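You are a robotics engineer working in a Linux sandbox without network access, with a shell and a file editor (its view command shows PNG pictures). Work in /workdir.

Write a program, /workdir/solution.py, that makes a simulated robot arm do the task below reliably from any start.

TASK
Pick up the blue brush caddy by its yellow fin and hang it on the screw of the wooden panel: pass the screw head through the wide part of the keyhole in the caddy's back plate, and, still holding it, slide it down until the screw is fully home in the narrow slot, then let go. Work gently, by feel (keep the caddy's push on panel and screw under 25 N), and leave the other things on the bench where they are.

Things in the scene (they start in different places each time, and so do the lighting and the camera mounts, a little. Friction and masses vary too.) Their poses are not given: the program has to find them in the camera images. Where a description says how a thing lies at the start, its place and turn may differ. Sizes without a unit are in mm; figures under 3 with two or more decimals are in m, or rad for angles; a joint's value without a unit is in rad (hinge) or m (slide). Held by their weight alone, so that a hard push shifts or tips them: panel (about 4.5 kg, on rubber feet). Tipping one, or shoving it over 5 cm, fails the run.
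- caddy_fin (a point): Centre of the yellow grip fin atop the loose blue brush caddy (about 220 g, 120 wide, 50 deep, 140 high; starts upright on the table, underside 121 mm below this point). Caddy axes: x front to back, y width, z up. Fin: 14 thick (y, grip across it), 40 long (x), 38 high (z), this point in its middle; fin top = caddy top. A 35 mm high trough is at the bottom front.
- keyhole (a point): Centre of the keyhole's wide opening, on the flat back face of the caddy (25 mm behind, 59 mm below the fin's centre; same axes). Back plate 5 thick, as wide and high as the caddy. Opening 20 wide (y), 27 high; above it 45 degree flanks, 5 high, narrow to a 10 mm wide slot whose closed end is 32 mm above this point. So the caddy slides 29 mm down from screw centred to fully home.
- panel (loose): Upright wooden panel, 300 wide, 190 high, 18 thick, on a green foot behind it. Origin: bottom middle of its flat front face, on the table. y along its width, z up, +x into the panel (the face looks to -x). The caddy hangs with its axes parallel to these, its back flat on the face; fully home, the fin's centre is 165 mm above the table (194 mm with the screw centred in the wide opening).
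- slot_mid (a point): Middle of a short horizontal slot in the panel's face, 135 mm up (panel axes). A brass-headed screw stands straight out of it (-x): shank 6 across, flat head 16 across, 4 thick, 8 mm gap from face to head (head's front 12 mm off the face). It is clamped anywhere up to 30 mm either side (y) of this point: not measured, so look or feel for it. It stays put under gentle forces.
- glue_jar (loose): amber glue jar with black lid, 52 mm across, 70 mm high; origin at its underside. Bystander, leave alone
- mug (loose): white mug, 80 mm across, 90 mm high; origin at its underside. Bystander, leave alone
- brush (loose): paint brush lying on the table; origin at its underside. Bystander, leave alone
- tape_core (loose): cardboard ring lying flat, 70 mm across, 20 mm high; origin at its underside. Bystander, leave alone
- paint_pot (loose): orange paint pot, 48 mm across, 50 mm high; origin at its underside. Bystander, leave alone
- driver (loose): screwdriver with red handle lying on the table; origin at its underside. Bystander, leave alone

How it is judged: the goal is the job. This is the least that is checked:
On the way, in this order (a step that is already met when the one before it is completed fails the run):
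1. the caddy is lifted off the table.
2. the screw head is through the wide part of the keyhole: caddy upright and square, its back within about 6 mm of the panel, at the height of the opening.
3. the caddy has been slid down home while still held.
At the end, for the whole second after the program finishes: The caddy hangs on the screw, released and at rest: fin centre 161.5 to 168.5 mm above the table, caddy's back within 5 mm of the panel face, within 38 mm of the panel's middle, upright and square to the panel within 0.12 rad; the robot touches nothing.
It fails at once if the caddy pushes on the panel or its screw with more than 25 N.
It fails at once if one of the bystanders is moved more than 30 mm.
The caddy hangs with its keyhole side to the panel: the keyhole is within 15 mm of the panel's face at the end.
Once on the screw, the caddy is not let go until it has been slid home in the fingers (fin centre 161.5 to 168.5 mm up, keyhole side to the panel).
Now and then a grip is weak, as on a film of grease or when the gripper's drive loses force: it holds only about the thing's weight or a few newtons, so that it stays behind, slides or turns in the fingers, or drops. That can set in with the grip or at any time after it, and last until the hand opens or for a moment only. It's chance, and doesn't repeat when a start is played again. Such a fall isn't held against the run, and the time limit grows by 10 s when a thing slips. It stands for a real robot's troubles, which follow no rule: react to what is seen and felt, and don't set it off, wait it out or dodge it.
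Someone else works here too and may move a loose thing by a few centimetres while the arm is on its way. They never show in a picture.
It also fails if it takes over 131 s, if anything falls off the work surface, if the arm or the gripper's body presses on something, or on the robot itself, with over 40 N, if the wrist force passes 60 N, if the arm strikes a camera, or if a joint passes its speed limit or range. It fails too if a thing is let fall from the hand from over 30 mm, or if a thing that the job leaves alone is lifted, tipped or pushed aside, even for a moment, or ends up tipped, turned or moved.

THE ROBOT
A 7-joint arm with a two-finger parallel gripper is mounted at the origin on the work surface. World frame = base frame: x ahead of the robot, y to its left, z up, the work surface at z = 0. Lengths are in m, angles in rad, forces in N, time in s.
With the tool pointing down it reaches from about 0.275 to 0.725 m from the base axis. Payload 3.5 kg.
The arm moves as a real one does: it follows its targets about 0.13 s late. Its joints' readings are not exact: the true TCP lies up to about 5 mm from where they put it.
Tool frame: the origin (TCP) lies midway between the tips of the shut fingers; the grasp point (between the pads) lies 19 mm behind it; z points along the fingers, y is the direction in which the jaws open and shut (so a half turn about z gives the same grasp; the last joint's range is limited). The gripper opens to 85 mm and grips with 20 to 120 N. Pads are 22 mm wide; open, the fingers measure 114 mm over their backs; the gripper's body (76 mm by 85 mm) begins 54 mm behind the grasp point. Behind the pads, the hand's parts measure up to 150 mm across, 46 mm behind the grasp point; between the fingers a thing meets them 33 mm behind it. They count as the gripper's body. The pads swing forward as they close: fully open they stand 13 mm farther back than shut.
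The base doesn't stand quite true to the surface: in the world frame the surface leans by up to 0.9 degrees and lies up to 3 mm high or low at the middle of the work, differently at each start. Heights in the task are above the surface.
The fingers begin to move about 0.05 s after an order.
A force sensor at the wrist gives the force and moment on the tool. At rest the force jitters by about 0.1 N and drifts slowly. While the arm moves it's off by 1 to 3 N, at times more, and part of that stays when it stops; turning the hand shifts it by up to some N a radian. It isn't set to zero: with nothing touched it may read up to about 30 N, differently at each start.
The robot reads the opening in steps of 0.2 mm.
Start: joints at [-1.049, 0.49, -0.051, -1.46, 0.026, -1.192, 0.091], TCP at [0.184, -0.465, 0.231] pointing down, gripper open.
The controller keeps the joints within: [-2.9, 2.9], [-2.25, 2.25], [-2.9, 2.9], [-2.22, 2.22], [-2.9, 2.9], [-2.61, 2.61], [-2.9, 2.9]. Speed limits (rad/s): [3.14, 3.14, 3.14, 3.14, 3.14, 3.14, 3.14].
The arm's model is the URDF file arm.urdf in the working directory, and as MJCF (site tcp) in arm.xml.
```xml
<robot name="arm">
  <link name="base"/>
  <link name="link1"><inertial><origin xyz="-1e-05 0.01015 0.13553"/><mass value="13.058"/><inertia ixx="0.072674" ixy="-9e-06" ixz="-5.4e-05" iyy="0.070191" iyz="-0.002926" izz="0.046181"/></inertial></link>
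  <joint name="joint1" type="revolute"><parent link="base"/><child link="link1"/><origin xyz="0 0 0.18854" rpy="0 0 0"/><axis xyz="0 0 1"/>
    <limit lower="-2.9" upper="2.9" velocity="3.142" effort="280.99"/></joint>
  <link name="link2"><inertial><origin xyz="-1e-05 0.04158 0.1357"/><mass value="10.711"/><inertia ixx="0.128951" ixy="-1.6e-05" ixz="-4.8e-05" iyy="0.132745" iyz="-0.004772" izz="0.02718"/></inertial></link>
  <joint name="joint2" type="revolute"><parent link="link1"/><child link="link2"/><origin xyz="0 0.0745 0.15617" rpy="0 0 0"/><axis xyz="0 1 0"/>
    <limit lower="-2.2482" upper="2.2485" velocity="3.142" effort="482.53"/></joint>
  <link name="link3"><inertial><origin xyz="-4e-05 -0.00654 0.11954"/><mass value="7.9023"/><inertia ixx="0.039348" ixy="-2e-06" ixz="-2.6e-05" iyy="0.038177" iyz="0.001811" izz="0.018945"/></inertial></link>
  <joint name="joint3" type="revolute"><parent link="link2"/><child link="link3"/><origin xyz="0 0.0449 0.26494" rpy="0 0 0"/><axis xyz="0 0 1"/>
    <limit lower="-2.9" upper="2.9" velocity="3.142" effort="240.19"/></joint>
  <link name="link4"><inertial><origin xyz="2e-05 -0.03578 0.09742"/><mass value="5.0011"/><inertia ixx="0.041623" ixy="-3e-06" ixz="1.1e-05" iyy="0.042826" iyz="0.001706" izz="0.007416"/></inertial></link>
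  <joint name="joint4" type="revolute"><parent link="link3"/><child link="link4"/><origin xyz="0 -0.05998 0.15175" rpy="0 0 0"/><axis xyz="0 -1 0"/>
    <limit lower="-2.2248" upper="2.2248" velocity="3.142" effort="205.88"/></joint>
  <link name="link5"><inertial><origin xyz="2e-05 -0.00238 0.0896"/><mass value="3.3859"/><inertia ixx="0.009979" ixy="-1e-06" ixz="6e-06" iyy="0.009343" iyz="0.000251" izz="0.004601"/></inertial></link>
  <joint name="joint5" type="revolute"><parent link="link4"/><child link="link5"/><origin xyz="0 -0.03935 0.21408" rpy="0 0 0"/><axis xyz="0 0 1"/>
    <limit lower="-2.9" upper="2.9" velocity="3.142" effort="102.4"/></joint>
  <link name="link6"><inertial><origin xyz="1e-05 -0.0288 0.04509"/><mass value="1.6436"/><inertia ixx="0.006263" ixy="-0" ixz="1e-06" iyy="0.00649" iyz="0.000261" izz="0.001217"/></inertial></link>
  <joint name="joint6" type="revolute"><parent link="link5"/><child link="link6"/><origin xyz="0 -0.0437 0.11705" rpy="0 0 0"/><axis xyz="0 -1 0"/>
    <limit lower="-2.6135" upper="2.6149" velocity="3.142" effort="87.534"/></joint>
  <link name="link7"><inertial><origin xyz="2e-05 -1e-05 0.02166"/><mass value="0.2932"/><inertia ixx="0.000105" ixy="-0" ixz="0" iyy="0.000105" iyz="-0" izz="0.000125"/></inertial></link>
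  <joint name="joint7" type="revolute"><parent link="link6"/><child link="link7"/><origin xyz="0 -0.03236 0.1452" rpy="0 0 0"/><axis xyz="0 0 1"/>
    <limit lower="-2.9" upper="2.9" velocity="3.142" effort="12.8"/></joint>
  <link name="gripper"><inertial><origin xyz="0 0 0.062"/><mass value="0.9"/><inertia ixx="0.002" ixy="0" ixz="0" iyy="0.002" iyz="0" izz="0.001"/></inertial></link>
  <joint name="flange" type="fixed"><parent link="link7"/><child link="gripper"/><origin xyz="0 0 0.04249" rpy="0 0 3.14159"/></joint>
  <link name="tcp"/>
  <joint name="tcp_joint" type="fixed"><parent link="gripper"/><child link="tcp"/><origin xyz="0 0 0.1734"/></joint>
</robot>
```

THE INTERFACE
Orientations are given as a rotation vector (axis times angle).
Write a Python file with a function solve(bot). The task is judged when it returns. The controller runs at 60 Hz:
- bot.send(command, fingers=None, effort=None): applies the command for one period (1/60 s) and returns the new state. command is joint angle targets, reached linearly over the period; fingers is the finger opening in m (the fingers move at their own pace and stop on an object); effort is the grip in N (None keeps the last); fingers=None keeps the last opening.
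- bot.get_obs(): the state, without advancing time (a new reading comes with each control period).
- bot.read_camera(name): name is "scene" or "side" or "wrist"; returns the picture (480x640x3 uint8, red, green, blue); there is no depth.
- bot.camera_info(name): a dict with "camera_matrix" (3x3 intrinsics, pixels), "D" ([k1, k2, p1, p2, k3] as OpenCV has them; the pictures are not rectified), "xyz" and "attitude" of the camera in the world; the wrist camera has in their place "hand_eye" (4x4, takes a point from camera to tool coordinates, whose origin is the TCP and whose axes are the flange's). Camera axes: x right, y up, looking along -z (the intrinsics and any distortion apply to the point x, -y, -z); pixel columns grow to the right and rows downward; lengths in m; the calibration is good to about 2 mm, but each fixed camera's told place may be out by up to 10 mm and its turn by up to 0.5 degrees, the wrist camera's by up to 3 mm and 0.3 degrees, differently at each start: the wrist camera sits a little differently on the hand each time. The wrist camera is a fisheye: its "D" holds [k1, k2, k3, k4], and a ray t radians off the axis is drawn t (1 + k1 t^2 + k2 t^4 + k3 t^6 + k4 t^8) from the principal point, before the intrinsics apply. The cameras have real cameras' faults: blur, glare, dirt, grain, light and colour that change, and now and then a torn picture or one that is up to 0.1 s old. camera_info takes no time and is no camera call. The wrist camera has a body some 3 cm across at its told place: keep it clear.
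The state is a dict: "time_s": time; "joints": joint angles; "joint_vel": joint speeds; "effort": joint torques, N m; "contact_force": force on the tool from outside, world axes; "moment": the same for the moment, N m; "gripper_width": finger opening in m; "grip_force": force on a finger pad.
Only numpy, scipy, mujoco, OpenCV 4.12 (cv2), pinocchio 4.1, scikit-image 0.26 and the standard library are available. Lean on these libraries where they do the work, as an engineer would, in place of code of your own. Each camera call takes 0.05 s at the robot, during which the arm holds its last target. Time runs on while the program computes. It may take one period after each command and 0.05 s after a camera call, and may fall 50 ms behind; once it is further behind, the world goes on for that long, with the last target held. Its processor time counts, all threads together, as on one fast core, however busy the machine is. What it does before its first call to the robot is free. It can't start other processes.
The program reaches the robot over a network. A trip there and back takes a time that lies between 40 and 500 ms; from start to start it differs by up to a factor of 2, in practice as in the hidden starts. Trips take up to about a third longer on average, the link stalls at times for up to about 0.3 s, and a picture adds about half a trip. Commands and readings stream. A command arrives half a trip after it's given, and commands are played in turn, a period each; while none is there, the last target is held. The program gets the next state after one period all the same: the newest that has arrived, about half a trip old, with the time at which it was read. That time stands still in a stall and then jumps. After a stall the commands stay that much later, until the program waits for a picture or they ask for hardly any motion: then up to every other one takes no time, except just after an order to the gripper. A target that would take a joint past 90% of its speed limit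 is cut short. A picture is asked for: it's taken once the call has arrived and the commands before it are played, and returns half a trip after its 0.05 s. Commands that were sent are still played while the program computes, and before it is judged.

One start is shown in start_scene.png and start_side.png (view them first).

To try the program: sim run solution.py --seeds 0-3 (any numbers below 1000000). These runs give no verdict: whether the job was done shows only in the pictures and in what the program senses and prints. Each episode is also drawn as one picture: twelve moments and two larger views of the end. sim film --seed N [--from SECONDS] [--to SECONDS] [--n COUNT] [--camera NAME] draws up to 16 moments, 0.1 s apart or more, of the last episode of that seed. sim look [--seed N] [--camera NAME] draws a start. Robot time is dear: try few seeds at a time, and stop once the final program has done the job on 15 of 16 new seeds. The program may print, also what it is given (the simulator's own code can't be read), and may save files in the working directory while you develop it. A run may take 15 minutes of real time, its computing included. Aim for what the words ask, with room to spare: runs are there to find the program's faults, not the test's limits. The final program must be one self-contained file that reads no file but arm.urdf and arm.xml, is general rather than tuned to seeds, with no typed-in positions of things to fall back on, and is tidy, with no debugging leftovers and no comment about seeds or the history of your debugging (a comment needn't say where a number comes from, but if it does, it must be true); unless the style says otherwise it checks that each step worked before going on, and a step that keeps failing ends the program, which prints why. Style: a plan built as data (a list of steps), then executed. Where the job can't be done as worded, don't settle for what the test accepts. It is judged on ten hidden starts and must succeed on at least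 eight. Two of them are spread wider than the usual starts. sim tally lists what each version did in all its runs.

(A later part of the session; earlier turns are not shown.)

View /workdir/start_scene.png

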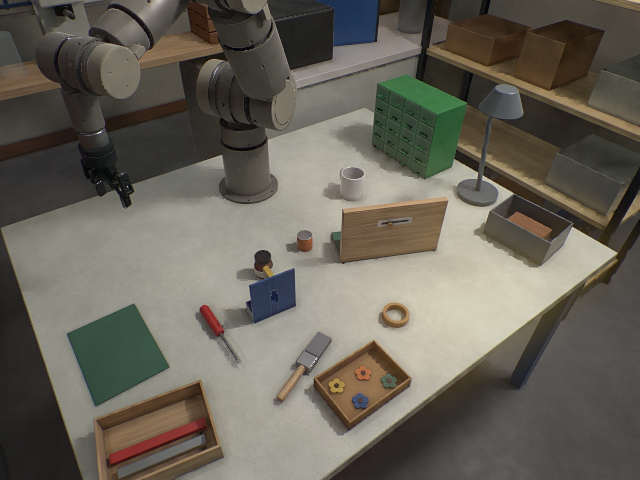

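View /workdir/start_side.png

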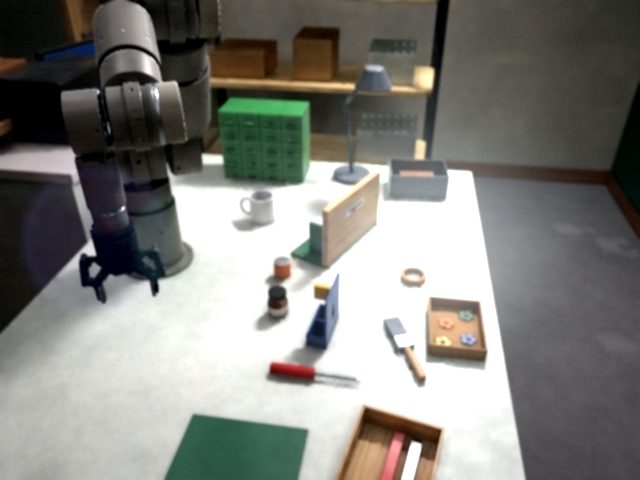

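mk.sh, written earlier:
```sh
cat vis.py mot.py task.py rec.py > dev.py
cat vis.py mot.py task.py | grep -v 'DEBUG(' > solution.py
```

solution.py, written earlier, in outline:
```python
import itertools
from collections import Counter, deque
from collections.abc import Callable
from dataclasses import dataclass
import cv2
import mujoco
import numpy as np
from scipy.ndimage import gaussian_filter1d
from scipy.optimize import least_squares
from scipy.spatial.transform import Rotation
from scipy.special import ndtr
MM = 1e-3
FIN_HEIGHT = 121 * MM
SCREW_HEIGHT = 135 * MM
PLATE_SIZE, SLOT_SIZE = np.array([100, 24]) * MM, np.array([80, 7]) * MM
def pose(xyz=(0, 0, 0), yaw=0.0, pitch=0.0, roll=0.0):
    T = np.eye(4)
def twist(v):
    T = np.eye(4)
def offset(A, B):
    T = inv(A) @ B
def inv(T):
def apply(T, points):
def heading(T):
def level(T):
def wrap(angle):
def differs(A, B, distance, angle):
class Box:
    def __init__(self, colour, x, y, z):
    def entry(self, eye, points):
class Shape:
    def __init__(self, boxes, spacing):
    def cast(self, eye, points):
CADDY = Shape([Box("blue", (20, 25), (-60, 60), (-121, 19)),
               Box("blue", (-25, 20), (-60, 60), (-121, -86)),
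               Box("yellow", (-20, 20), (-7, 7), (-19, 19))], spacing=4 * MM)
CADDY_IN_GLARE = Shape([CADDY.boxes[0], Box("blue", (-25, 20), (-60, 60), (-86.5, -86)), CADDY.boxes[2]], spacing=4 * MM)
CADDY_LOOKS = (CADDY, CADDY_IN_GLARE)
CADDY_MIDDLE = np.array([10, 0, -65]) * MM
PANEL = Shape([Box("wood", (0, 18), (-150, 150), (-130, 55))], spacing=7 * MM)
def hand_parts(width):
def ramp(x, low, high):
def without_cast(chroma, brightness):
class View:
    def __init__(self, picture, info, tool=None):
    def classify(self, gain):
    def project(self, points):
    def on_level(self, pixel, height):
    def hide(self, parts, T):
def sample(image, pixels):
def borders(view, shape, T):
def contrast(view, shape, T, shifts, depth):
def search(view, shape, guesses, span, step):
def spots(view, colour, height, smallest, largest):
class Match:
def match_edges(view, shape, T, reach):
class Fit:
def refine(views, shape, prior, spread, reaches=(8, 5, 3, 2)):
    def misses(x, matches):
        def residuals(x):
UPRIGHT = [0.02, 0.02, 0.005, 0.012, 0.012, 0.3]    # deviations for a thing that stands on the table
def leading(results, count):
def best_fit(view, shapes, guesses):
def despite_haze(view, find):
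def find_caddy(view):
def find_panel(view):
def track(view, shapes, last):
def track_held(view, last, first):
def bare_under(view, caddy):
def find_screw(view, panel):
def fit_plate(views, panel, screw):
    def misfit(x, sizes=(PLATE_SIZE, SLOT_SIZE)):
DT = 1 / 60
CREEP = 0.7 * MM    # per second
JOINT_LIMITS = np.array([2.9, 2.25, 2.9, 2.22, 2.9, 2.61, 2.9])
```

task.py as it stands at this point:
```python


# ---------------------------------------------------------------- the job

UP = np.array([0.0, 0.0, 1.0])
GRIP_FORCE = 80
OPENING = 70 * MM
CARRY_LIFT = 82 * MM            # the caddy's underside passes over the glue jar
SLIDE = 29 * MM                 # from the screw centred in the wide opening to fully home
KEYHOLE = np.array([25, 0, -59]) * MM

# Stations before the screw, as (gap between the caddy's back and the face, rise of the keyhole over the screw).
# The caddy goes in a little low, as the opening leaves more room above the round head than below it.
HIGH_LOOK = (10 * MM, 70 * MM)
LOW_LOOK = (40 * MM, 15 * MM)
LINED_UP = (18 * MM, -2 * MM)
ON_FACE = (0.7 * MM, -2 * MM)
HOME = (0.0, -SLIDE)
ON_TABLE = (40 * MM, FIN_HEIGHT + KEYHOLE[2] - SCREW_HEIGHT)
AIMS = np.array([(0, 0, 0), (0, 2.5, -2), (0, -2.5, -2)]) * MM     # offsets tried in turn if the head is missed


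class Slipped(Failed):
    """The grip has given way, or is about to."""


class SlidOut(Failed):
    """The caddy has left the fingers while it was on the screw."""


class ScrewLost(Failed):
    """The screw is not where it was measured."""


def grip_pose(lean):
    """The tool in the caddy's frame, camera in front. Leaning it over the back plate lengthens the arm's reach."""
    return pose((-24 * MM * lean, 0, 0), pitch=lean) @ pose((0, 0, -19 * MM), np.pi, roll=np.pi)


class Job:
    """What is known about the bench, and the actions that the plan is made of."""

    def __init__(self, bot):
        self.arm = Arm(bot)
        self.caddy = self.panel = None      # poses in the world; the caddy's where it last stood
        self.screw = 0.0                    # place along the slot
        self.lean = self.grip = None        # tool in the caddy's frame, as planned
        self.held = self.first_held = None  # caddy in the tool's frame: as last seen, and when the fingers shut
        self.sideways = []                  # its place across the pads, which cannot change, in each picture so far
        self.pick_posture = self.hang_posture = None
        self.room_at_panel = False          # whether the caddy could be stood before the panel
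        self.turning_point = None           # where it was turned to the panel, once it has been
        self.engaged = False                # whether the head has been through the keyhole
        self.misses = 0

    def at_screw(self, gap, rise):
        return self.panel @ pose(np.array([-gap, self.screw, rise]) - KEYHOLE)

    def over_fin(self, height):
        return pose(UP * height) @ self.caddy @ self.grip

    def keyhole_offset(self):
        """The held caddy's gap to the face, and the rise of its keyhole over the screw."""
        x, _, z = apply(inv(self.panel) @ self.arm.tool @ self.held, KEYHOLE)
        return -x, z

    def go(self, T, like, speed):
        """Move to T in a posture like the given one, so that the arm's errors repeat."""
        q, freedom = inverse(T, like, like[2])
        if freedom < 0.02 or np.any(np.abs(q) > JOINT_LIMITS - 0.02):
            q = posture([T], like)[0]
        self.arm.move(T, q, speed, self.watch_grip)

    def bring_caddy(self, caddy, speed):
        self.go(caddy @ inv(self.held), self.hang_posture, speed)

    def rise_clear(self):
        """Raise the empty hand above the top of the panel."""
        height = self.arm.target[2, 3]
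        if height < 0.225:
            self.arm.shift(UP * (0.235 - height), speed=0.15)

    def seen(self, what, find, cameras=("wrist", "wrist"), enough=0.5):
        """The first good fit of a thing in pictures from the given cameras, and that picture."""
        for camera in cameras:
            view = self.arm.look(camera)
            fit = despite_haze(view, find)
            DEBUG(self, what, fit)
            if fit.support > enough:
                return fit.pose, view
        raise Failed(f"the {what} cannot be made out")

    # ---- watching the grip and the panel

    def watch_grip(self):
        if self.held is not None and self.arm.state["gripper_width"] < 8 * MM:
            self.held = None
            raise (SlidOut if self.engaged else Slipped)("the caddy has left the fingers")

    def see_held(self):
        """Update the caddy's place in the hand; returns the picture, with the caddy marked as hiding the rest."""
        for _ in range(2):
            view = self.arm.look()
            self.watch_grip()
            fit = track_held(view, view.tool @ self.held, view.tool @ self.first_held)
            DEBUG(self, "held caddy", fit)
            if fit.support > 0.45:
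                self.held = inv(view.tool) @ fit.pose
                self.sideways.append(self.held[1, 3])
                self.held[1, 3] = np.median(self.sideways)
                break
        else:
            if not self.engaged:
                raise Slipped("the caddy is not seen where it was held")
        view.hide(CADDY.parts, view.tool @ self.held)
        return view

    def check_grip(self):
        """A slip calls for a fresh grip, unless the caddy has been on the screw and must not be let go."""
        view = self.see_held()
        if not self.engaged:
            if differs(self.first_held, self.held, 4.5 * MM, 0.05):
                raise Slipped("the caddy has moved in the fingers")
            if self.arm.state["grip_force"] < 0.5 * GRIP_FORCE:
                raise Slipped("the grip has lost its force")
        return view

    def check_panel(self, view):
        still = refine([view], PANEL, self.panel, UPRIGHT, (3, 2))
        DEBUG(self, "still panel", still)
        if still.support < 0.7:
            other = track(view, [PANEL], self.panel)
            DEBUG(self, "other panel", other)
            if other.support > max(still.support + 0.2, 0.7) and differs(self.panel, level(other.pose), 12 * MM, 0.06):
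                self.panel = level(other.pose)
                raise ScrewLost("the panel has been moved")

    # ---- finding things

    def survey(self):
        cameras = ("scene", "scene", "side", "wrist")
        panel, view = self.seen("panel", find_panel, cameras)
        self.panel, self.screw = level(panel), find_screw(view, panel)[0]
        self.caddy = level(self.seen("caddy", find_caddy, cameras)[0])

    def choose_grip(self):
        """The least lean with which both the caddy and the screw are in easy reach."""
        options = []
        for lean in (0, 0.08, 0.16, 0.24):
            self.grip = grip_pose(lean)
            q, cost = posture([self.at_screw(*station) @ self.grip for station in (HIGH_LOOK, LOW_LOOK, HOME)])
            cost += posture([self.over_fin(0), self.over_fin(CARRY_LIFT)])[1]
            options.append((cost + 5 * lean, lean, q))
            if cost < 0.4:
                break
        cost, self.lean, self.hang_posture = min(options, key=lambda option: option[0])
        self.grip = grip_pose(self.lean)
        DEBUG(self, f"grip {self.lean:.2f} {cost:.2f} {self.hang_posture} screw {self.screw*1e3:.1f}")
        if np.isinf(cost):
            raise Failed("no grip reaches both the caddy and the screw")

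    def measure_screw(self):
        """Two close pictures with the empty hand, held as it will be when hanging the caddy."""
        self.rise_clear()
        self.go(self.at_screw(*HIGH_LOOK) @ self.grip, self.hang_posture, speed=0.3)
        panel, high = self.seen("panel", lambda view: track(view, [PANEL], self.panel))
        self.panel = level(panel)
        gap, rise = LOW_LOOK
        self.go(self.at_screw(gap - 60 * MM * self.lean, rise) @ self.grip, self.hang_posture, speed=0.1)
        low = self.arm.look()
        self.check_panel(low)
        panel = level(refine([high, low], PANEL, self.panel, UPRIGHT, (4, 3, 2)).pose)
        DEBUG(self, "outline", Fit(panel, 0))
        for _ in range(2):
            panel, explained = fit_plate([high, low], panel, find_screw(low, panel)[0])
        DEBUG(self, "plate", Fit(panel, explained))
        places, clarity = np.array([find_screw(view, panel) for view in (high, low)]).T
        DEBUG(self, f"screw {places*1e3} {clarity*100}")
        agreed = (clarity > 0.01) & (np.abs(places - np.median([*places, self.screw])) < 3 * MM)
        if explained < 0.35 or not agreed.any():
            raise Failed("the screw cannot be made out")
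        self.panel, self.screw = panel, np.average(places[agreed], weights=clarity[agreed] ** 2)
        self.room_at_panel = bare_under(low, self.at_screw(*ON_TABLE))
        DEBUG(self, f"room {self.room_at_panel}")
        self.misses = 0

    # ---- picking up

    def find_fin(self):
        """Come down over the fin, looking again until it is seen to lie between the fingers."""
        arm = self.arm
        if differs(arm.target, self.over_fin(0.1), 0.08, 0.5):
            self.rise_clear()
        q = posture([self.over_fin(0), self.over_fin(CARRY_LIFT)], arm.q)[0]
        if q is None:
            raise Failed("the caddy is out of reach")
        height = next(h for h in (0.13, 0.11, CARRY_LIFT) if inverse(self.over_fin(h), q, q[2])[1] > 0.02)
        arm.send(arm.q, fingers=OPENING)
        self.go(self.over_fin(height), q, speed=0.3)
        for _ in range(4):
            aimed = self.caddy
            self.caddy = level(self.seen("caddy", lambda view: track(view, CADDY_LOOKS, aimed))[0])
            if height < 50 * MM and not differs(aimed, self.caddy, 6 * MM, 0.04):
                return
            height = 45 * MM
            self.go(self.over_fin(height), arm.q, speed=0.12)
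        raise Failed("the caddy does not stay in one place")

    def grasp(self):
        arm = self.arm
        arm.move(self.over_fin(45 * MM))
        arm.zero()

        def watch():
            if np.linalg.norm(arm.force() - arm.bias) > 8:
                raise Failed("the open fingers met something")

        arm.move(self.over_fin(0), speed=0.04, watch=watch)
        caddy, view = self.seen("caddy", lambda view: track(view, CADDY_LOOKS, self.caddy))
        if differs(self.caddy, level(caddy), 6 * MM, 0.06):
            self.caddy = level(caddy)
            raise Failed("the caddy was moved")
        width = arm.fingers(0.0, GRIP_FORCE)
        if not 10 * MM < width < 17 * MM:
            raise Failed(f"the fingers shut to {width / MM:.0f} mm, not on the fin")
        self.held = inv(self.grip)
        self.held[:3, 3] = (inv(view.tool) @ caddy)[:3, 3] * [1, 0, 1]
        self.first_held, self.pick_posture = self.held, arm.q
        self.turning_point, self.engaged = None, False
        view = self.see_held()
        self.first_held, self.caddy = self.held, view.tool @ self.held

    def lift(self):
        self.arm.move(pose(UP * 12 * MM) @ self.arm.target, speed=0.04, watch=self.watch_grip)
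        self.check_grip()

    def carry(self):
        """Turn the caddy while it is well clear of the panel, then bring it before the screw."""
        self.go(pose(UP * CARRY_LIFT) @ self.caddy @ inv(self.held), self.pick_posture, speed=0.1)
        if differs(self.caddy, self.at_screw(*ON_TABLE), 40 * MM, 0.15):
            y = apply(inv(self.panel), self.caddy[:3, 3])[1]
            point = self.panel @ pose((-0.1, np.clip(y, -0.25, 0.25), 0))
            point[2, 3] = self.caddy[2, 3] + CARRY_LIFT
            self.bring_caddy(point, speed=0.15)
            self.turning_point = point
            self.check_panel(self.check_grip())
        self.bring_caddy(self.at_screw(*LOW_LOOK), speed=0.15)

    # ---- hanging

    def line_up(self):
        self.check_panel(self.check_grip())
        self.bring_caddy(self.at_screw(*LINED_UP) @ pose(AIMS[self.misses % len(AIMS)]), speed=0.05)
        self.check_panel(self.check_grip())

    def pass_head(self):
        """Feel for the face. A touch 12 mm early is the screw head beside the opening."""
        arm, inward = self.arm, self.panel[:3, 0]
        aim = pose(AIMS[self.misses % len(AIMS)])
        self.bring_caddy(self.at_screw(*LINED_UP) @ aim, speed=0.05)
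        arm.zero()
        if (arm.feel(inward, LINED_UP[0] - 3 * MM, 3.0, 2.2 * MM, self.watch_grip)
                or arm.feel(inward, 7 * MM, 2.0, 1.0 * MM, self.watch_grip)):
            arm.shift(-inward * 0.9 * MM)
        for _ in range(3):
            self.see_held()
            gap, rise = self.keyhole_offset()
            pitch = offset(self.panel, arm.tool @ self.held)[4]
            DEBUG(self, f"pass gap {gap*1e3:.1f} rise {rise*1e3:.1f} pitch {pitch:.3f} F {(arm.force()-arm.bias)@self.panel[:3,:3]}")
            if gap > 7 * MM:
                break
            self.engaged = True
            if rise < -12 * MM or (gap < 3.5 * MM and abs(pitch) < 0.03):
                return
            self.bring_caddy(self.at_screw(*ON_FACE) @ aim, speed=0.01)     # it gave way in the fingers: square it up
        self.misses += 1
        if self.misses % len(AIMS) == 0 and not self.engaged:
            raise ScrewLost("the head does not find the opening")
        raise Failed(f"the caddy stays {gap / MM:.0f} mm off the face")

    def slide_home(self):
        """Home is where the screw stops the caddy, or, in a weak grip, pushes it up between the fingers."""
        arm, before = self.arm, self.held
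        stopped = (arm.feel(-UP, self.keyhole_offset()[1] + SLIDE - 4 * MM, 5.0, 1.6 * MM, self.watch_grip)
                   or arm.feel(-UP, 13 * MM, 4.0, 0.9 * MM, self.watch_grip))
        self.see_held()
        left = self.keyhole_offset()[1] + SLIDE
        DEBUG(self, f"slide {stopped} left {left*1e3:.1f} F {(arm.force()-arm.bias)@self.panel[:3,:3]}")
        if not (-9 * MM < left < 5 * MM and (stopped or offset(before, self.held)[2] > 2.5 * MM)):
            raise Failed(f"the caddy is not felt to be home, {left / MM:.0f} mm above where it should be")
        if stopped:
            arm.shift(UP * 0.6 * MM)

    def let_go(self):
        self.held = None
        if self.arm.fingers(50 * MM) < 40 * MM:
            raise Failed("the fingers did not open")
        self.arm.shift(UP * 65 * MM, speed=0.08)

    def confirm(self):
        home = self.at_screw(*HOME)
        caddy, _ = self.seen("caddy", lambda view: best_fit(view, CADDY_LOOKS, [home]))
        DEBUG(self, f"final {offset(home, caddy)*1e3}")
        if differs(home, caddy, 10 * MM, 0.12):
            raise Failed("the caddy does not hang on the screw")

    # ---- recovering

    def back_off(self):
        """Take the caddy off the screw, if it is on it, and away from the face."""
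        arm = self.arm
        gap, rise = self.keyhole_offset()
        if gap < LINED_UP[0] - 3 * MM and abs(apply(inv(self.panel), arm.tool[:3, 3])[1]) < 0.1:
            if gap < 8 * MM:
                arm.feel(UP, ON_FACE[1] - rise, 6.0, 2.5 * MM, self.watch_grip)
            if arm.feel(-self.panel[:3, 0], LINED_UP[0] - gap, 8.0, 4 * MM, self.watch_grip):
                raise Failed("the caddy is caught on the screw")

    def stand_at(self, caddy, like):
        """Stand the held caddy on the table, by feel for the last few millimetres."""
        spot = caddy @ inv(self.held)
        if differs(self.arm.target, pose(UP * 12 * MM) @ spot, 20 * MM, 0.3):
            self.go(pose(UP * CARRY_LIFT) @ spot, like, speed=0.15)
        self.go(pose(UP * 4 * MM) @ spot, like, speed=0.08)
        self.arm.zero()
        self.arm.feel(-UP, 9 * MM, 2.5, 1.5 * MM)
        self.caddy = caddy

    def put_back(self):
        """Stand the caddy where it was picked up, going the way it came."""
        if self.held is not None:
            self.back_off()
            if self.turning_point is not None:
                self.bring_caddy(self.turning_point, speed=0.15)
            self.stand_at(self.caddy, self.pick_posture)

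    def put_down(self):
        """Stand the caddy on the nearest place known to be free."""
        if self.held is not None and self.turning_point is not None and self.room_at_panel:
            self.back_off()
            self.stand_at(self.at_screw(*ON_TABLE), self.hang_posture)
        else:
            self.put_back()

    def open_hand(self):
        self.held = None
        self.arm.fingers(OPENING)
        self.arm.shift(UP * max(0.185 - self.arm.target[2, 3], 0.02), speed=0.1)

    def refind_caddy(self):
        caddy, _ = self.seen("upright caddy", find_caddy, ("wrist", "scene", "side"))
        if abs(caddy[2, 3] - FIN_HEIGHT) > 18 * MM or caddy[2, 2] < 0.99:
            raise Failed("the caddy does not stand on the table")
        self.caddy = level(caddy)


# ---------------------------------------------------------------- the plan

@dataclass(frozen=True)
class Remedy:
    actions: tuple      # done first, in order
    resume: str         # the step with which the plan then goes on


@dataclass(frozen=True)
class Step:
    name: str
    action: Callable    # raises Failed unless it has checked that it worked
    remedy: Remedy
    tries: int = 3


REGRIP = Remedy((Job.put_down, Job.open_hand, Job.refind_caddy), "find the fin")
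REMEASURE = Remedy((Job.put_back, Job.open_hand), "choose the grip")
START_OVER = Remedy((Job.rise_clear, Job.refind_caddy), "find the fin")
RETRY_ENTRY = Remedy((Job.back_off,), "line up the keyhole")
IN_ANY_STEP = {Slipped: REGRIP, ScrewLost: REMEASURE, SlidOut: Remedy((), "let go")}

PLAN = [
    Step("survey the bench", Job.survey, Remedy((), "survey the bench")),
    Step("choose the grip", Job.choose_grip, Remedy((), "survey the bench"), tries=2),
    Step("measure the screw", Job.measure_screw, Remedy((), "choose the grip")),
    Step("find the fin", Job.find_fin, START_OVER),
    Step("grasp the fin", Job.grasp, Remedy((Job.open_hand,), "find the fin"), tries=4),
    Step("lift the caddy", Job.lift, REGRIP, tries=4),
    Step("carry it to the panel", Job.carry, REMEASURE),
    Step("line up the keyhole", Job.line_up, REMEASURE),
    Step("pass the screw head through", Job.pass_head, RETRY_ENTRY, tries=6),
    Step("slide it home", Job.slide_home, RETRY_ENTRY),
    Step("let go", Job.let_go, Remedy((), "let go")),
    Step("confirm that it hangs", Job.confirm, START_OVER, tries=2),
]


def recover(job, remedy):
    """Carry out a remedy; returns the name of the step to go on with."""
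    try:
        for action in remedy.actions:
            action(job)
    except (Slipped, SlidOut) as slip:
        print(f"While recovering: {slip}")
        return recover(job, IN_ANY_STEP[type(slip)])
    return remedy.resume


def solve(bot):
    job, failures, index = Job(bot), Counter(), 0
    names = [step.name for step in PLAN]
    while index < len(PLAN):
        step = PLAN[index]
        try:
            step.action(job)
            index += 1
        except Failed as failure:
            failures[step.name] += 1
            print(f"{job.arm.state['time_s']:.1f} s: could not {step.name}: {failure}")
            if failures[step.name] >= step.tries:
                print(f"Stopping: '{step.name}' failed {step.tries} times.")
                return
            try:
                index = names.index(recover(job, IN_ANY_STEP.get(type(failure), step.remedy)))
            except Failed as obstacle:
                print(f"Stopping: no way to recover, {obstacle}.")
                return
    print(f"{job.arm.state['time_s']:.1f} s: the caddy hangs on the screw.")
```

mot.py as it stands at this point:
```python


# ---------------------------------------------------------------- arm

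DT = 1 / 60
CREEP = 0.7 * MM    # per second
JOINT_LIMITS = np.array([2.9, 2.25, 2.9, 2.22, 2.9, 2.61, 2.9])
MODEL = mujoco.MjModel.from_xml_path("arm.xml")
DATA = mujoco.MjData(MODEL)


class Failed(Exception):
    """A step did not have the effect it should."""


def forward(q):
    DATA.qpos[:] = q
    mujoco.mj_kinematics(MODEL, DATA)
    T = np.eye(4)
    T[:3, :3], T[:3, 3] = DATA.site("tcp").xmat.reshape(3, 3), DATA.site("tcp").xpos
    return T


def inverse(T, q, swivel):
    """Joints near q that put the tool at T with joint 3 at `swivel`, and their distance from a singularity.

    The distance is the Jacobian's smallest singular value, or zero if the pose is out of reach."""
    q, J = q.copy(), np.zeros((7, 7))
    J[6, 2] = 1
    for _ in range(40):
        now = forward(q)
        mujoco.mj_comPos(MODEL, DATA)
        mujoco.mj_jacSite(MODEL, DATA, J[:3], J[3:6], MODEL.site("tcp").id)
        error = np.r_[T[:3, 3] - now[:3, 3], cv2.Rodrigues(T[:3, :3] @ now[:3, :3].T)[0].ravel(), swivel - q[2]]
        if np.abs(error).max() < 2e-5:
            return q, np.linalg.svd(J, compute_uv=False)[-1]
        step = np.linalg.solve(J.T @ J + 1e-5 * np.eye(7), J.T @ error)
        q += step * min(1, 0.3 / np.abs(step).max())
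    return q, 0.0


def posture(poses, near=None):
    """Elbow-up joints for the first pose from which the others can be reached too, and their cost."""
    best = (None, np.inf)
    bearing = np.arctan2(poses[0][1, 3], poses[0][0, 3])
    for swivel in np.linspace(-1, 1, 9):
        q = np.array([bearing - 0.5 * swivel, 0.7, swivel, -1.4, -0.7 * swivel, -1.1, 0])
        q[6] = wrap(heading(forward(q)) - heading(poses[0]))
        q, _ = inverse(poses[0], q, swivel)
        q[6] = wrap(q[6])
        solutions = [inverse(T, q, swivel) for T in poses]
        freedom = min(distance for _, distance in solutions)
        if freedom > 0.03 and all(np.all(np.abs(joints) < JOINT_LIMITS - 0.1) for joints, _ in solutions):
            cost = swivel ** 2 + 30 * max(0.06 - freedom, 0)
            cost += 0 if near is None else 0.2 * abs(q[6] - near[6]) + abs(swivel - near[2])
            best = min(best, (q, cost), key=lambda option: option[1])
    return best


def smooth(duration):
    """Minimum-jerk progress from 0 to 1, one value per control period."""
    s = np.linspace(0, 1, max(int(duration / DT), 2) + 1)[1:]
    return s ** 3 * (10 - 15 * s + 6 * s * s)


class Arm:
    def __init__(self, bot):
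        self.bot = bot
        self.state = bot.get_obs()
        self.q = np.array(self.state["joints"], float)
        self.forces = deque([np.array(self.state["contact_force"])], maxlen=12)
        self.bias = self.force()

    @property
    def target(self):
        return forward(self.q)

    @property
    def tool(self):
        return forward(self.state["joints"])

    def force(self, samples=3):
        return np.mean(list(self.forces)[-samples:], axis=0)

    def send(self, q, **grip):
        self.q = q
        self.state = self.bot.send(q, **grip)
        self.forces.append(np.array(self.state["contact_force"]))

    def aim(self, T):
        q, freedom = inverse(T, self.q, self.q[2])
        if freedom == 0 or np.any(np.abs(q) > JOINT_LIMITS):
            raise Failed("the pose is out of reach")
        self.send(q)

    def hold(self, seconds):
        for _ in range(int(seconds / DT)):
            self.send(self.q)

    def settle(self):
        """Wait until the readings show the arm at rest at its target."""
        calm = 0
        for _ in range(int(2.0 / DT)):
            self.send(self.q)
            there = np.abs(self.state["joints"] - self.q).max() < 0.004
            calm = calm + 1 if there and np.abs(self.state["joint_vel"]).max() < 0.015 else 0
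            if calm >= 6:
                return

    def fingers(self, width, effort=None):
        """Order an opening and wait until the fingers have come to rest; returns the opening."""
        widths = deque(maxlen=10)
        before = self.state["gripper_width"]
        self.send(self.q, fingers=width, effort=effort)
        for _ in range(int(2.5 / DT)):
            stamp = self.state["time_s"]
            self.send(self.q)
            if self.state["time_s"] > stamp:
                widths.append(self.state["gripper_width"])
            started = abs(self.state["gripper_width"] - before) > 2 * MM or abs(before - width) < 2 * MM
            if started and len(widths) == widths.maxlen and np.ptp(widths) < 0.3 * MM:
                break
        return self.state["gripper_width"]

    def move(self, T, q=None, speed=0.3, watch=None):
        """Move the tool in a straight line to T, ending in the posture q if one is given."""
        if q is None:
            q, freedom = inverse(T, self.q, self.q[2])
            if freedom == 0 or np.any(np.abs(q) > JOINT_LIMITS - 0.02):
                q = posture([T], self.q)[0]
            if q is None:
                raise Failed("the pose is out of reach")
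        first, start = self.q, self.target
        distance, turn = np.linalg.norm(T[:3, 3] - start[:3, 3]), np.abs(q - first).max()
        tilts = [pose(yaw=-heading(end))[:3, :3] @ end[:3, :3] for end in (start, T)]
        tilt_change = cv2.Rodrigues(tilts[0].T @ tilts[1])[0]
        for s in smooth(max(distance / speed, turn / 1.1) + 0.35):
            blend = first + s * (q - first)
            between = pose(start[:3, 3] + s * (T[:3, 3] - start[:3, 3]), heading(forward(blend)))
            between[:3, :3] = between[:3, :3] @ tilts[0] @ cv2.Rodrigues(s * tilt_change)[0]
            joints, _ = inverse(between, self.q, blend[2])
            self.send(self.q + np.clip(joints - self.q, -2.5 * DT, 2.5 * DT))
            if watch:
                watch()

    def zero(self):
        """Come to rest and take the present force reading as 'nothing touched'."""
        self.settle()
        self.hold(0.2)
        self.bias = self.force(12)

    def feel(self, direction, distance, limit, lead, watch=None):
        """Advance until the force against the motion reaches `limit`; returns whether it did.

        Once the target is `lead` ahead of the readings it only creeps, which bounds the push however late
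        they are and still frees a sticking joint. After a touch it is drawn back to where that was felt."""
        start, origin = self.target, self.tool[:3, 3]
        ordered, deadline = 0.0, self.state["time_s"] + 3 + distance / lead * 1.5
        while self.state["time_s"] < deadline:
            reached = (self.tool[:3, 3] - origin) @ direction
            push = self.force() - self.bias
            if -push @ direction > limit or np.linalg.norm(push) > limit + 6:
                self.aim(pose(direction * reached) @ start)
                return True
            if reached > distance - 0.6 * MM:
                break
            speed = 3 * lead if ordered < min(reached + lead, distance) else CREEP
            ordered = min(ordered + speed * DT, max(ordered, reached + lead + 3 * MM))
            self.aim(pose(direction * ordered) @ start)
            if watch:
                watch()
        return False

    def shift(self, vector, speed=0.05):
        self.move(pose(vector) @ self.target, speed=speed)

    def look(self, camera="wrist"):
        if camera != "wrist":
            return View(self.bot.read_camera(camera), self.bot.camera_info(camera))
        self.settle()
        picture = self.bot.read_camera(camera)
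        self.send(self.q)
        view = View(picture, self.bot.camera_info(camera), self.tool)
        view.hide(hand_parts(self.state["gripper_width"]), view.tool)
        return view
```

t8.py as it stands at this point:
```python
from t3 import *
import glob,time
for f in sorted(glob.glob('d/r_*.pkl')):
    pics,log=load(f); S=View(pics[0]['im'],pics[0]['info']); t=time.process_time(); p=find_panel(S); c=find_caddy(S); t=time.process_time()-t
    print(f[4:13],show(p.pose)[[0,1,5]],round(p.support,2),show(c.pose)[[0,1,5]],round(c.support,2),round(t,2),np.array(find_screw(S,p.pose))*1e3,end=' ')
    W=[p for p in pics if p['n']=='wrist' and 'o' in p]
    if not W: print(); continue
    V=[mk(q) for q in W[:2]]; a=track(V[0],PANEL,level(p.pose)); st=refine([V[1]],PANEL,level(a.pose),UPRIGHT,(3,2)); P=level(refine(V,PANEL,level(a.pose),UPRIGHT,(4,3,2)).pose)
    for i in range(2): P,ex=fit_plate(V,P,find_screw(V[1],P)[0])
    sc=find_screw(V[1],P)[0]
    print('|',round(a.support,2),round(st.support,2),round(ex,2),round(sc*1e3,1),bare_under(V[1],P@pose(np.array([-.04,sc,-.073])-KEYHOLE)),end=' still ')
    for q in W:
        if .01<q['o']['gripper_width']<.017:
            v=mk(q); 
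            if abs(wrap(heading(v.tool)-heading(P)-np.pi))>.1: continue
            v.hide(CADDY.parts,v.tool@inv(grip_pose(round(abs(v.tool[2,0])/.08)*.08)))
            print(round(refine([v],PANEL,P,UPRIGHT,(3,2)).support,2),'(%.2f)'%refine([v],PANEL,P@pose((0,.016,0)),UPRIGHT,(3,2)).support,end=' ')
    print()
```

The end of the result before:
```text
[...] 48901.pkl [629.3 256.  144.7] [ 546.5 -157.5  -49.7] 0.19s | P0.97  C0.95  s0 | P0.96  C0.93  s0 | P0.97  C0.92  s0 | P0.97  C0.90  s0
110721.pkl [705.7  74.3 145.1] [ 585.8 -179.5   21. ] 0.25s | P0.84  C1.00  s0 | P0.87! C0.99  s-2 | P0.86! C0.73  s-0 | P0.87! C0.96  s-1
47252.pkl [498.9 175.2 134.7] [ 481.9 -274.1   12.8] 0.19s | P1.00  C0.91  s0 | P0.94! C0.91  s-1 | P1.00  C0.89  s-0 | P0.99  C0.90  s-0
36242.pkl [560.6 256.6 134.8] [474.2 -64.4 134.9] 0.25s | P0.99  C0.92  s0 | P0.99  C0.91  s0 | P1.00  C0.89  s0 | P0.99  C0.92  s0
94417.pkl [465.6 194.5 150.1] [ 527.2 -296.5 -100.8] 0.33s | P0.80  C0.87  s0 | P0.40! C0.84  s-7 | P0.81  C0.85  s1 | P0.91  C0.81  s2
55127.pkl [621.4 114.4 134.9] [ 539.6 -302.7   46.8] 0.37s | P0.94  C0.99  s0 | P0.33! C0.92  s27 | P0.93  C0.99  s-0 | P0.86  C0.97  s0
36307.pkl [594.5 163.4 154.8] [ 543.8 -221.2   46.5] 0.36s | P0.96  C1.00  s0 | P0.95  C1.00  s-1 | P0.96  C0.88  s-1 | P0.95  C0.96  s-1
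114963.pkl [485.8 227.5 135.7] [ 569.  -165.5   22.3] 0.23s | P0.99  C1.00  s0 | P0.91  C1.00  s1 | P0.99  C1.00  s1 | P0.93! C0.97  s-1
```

```bash
cd /workdir; python - <<'E'
def rep(s,a,b,n=1):
    assert s.count(a)>=1,a
    return s.replace(a,b)
s=open('task.py').read()
s=rep(s,'''        self.turning_point = None           # where it was turned to the panel, once it has been
''','''        self.far_spot = None                # where it last stood away from the panel
        self.carried = False                # whether it has been turned to the panel since it was picked up
        self.in_doubt = False               # whether its place in the hand could not be seen
''')
s=rep(s,'''            if fit.support > 0.45:
''','''            self.in_doubt = fit.support < 0.45
            if not self.in_doubt:
''')
s=rep(s,'''        else:
            if not self.engaged:
                raise Slipped("the caddy is not seen where it was held")
''','''        if self.in_doubt and not self.engaged:
            raise Slipped("the caddy is not seen where it was held")
''')
s=rep(s,'''        self.turning_point, self.engaged = None, False
''','''        self.carried = self.engaged = False
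        if self.far_spot is None or differs(self.caddy, self.at_screw(*ON_TABLE), 0.15, np.inf):
            self.far_spot = self.caddy
''')
a=s.index("            y = apply(inv(self.panel), self.caddy"); b=s.index("        self.bring_caddy(self.at_screw(*LOW_LOOK)")
s=s[:a]+'''            self.bring_caddy(self.turning_point(self.caddy), speed=0.15)
            self.carried = True
            self.check_panel(self.check_grip())
        self.carried = True
'''+s[b:]
s=rep(s,'''    def keyhole_offset''','''    def turning_point(self, spot):
        """The caddy square to the panel, at a place from which it can turn on a straight way to `spot`."""
        y = apply(inv(self.panel), spot[:3, 3])[1]
        point = self.panel @ pose((-0.1, np.clip(y, -0.25, 0.25), 0))
        point[2, 3] = spot[2, 3] + CARRY_LIFT
        return point

    def keyhole_offset''')
a=s.index("    def stand_at"); b=s.index("    def open_hand")
s=s[:a]+'''    def stand_at(self, caddy):
        """Stand the held caddy on the table, by feel for as far as its place in the hand is uncertain."""
        arm, spot = self.arm, caddy @ inv(self.held)
        if differs(arm.target, pose(UP * 12 * MM) @ spot, 20 * MM, 0.3):
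            self.go(pose(UP * CARRY_LIFT) @ spot, arm.q, speed=0.15)
        height, lead = (35 * MM, 3 * MM) if self.in_doubt else (4 * MM, 1.5 * MM)
        self.go(pose(UP * height) @ spot, arm.q, speed=0.08)
        arm.zero()
        arm.feel(-UP, height + 5 * MM, 2.5, lead)
        self.caddy = caddy

    def put_back(self):
        """Stand the caddy away from the panel, whose steel plate would mirror it, going the way it came."""
        if self.held is not None:
            self.back_off()
            self.bring_caddy(self.turning_point(self.far_spot), speed=0.15)
            self.stand_at(self.far_spot)

    def put_down(self):
        """Stand the caddy on the nearest place known to be free."""
        if self.held is None:
            return
        if not self.carried:
            self.stand_at(self.caddy)
        elif self.room_at_panel:
            self.back_off()
            self.stand_at(self.at_screw(*ON_TABLE))
        else:
            self.put_back()

'''+s[b:]
s=rep(s,"self.first_held, self.pick_posture = self.held, arm.q","self.first_held = self.held")
s=rep(s,"self.pick_posture, speed=0.1)","self.arm.q, speed=0.1)")
s=rep(s,"self.pick_posture = self.hang_posture = None","self.hang_posture = None")
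s=rep(s,"(clarity > 0.01)","(clarity > 0.018)")
s=rep(s,"if explained < 0.35 or not agreed.any():","if explained < 0.35 or differs(self.panel, panel, 25 * MM, 0.05) or not agreed.any():")
open('task.py','w').write(s)
s=open('mot.py').read()
s=rep(s,'''        first, start = self.q''','''        first, start = self.q''')
open('mot.py','w').write(s)
E
sh mk.sh; cat > kin.py <<'E'
import sys,time
import solution as S
from solution import *
np.set_printoptions(precision=2,suppress=True)
class Bot:
    def __init__(s): s.q=np.array([-1.049,0.49,-0.051,-1.46,0.026,-1.192,0.091]); s.t=0; s.w=.085; s.Q=[]; s.H=[]; s.job=None
    def get_obs(s): return dict(time_s=s.t,joints=s.q,joint_vel=np.zeros(7),contact_force=np.zeros(3),gripper_width=s.w,grip_force=80)
    def send(s,q,fingers=None,effort=None):
        s.q=np.array(q); s.t+=1/60; s.Q.append(s.q)
        if fingers is not None: s.w=max(fingers,.0135)
        if s.job and s.job.held is not None: s.H.append(forward(s.q)@s.job.held)
        return s.get_obs()
class V: pass
def run(P,C,screw):
    b=Bot(); j=Job(b); b.job=j; j.panel=P; j.caddy=C; j.screw=screw
    def view(): v=V(); v.tool=j.arm.tool; return v
    j.seen=lambda what,f,**k:(j.caddy,view()); j.see_held=view; j.check_panel=lambda v:None
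    t=time.process_time(); j.choose_grip(); t=time.process_time()-t; j.rise_clear()
    j.go(j.at_screw(*HIGH_LOOK)@j.grip,j.hang_posture,.3); j.go(j.at_screw(LOW_LOOK[0]-.06*j.lean,LOW_LOOK[1])@j.grip,j.hang_posture,.1)
    for f in (j.find_fin,j.grasp,j.lift,j.carry,j.line_up): f()
    H=list(b.H)
    j.put_back(); H=list(b.H); j.open_hand()
    for f in (j.find_fin,j.grasp,j.lift,j.carry,j.line_up): f()
    sw=j.arm.q[2]-j.hang_posture[2]
    j.arm.feel(P[:3,0],.02,3,.002); j.arm.feel(-UP,.035,3,.002); j.let_go()
    Q=np.array(b.Q); tilt=max(np.arccos(min(h[2,2],1)) for h in H)
    pts=np.array([[x,y,0] for x in (-25,25) for y in (-60,0,60)])*MM
    L=np.vstack([apply(inv(P)@h,pts) for h in H]); d=np.hypot(np.maximum(np.maximum(-L[:,0],L[:,0]-.13),0),np.maximum(abs(L[:,1])-.15,0)).min()
    return j.lean,np.abs(np.diff(Q,axis=0)).max()*60,np.abs(np.diff(Q,2,axis=0)).max()*3600,(JOINT_LIMITS-np.abs(Q)).min(),tilt,d,sw,t
rng=np.random.default_rng(int(sys.argv[1])); n=0
while n<60:
    P=pose((rng.uniform(.42,.74),rng.uniform(.04,.36),.135),np.radians(rng.uniform(120,178)))
    C=pose((rng.uniform(.42,.71),rng.uniform(-.36,-.02),.121),rng.uniform(-np.pi,np.pi))
    rp,rc=np.hypot(*P[:2,3]),np.hypot(*C[:2,3]); x,y,_=apply(inv(P),C[:3,3])
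    if rp>.75 or rc>.73 or (x>-.12 and y<.25): continue
    n+=1
    try:
        r=run(P,C,rng.uniform(-.03,.03))
        if r[1]>2.3 or r[2]>25 or r[3]<.03 or r[4]>.02 or r[5]<.015 or abs(r[6])>.01: print('WARN',round(rp,3),round(rc,3),np.degrees([heading(P),heading(C)]),np.array(r))
    except Failed as e:
        import traceback; print('FAIL',round(rp,3),round(rc,3),np.degrees([heading(P),heading(C)]),e,[f.name for f in traceback.extract_tb(e.__traceback__)][2:])
E
for i in 1 2 3; do OMP_NUM_THREADS=1 python kin.py $i > k$i.txt & done; sed -i 's#d/r_\*#old/r_*#; s/track(V\[0\],PANEL/track(V[0],[PANEL]/; s/p=find_panel(S)/p=despite_haze(S,find_panel)/; s/f\[4:13\]/f[-15:]/' t8.py; OMP_NUM_THREADS=1 python t8.py | sed 's/(0\...)//g' | cut -c1-200; wait; cat k?.txt
```

```text
39446_19045.pkl [525.3 191.4 142.5] 0.97 [ 591.8 -209.8 -139.6] 0.96 0.32 [-25.5  76.3] | 0.95 0.92 0.96 -25.9 True still 0.79  0.87  0.91  0.67  
539460_3329.pkl [550.  149.8 135.4] 1.0 [ 668.3 -183.9 -110. ] 0.94 0.27 [ 6.2 57.5] | 0.86 0.96 0.81 5.9 True still 0.93  0.88  0.9  0.84  
69752_12390.pkl [661.3 244.5 165.5] 0.96 [ 639.6 -120.4   61.3] 0.79 0.24 [-9.  31.8] | 0.96 0.85 0.68 -11.1 True still 0.68  0.87  0.88  0.82  0.72  0.86  0.8  
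769795_1928.pkl [547.6 237.3 160.7] 0.84 [615.2 -77.8  -9.1] 1.0 0.36 [25.1 60.7] | 0.93 0.97 0.97 22.2 True still 0.73  0.89  0.87  0.86  0.84  
69808_23773.pkl [470.6 267.8 140.2] 0.99 [ 526.1 -142.3  168.9] 0.87 0.31 [-11.6  47. ] | 0.91 0.9 0.8 -11.7 True still 0.0  0.89  0.96  0.89  0.84  
69893_43862.pkl [463.7 151.3 145. ] 0.96 [521.8 -65.9   4. ] 1.0 0.24 [28.3 73.7] | 0.88 0.78 0.96 29.6 True still 0.35  0.91  0.92  0.82  0.91  
08950_43990.pkl [492.7 318.9 159.8] 0.93 [ 558.7 -101.  -145.7] 0.95 0.32 [13.2 44.2] | 0.83 0.73 0.92 12.7 True still 0.88  0.83  0.83  0.82  0.8  0.82  0.81  
08952_66296.pkl [491.6  97.1 132. ] 0.96 [ 474.7 -311.   102.3] 0.92 0.34 [-21.6  67.6] | 0.98 0.94 0.75 -21.6 True still 0.0  0.97  0.95  0.95  0.97  0.96  0.93  
09057_28816.pkl [599.1 200.  136.8] 1.0 [ 595.4 -188.1    6.9] 0.98 0.28 [ 0.5 51.5] 
09078_35524.pkl [608.2 249.4 138.7] 0.96 [ 497.3 -240.2 -102.8] 0.89 0.33 [-9.4 52.7] | 0.81 0.94 0.69 -9.7 True still 1.0 (1.00) 0.97  0.97  0.96  0.97  0.92  0.8  
24188_21983.pkl [593.4 152.1 141.3] 0.99 [ 634.3 -176.5 -109.6] 0.96 0.24 [-24.9  67.3] | 0.86 0.96 0.96 -25.0 True still 0.0  0.99  0.86  0.88  0.82  0.86  0.87  
54943_54824.pkl [508.9 297.8 162.7] 0.96 [ 609.1 -214.6   19.8] 1.0 0.38 [11.2 56.7] | 0.92 0.93 0.86 9.3 True still 0.99  0.99  0.98  0.96  0.96  0.91  0.92  0.99  0.99  0.99  0.99  0.95  0.92  
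23822_18935.pkl [486.6 272.7 133.7] 0.96 [ 519.8 -174.6  -80.9] 0.95 0.23 [ 5.4 55. ] | 0.91 0.94 0.72 5.1 True still 0.98  0.96  0.95  0.84  0.93  
23964_28816.pkl [599.1 200.  136.8] 1.0 [ 595.4 -188.1    6.9] 0.98 0.25 [ 0.5 51.5] | 0.79 0.93 0.86 1.5 True still 0.84  0.92  0.91  0.63  0.64  
23986_43990.pkl [492.7 318.9 159.8] 0.93 [ 558.7 -101.  -145.7] 0.95 0.32 [13.2 44.2] | 0.84 0.85 0.91 12.7 True still 0.94  0.86  0.86  0.8  0.81  
24181_48901.pkl [629.3 256.  144.7] 0.97 [ 546.5 -157.5  -49.7] 0.95 0.2 [ 8.7 40.8] | 0.96 0.94 0.78 7.7 True still 0.98  0.97  0.91  0.85  0.82  
4557_110721.pkl [705.7  74.3 145.1] 0.84 [ 585.8 -179.5   21. ] 1.0 0.26 [-16.5  16.1] | 0.96 0.78 0.9 -16.0 False still 0.93  0.94  0.86  0.98  0.94  
81917_47252.pkl [498.9 175.2 134.7] 1.0 [ 481.9 -274.1   12.8] 0.91 0.2 [28.5 70.3] | 0.68 0.72 0.88 28.4 True still 0.8  0.86  0.77  0.72  0.73  
00916_36242.pkl [560.6 256.6 134.8] 0.99 [474.2 -64.4 134.9] 0.92 0.25 [-10.5  58.6] | 0.88 0.94 0.77 -12.8 True still 0.7  0.85  1.0  0.59  0.66  0.81  0.84  
03347_94417.pkl [465.6 194.5 150.1] 0.8 [ 527.2 -296.5 -100.8] 0.87 0.36 [-6.2 61. ] | 0.92 0.8 0.89 -5.8 True still 0.88  0.94  0.89  0.91  0.94  
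88468_43990.pkl [492.7 318.9 159.8] 0.93 [ 558.7 -101.  -145.7] 0.95 0.34 [13.2 44.2] | 0.83 0.82 0.91 12.7 True still 0.96  0.84  0.83  0.83  0.89  0.85  0.83  0.83  0.79  0.9  0.79  0.84  0.87  0.78
31440_55127.pkl [621.4 114.4 134.9] 0.94 [ 539.6 -302.7   46.8] 0.99 0.41 [ 6.4 21.7] | 0.92 0.9 0.91 7.9 True still 0.96  0.64  0.64  0.99  0.88  0.82  0.72  
98774_36307.pkl [594.5 163.4 154.8] 0.96 [ 543.8 -221.2   46.5] 1.0 0.39 [-1.6 53.8] | 0.89 0.82 0.88 -2.0 True still 0.98  0.95  0.87  0.91  0.87  0.87  
8298_114963.pkl [485.8 227.5 135.7] 0.99 [ 569.  -165.5   22.3] 1.0 0.27 [10.5 46. ] | 0.83 0.93 0.81 9.7 True still 0.94  0.96  0.94  0.97  0.96  0.96  0.95  
WARN 0.706 0.44 [151.88  13.73] [0.24 1.78 3.01 0.03 0.   0.02 0.   0.12]
FAIL 0.73 0.689 [135.09   3.92] no grip reaches both the caddy and the screw ['choose_grip']
FAIL 0.734 0.713 [147.97  32.22] no grip reaches both the caddy and the screw ['choose_grip']
FAIL 0.721 0.705 [ 124.76 -137.98] no grip reaches both the caddy and the screw ['choose_grip']
WARN 0.663 0.577 [170.45 -38.26] [0.08 1.98 4.48 0.03 0.   0.02 0.   0.04]
FAIL 0.706 0.697 [122.55  76.91] no grip reaches both the caddy and the screw ['choose_grip']
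WARN 0.692 0.427 [135.38 164.31] [0.24 1.55 6.2  0.01 0.   0.02 0.   0.09]
FAIL 0.735 0.694 [132.95 140.42] no grip reaches both the caddy and the screw ['choose_grip']
FAIL 0.742 0.62 [136.48 -74.62] no grip reaches both the caddy and the screw ['choose_grip']
FAIL 0.744 0.697 [138.21 -10.33] no grip reaches both the caddy and the screw ['choose_grip']
FAIL 0.744 0.61 [134.72 -85.78] no grip reaches both the caddy and the screw ['choose_grip']
```

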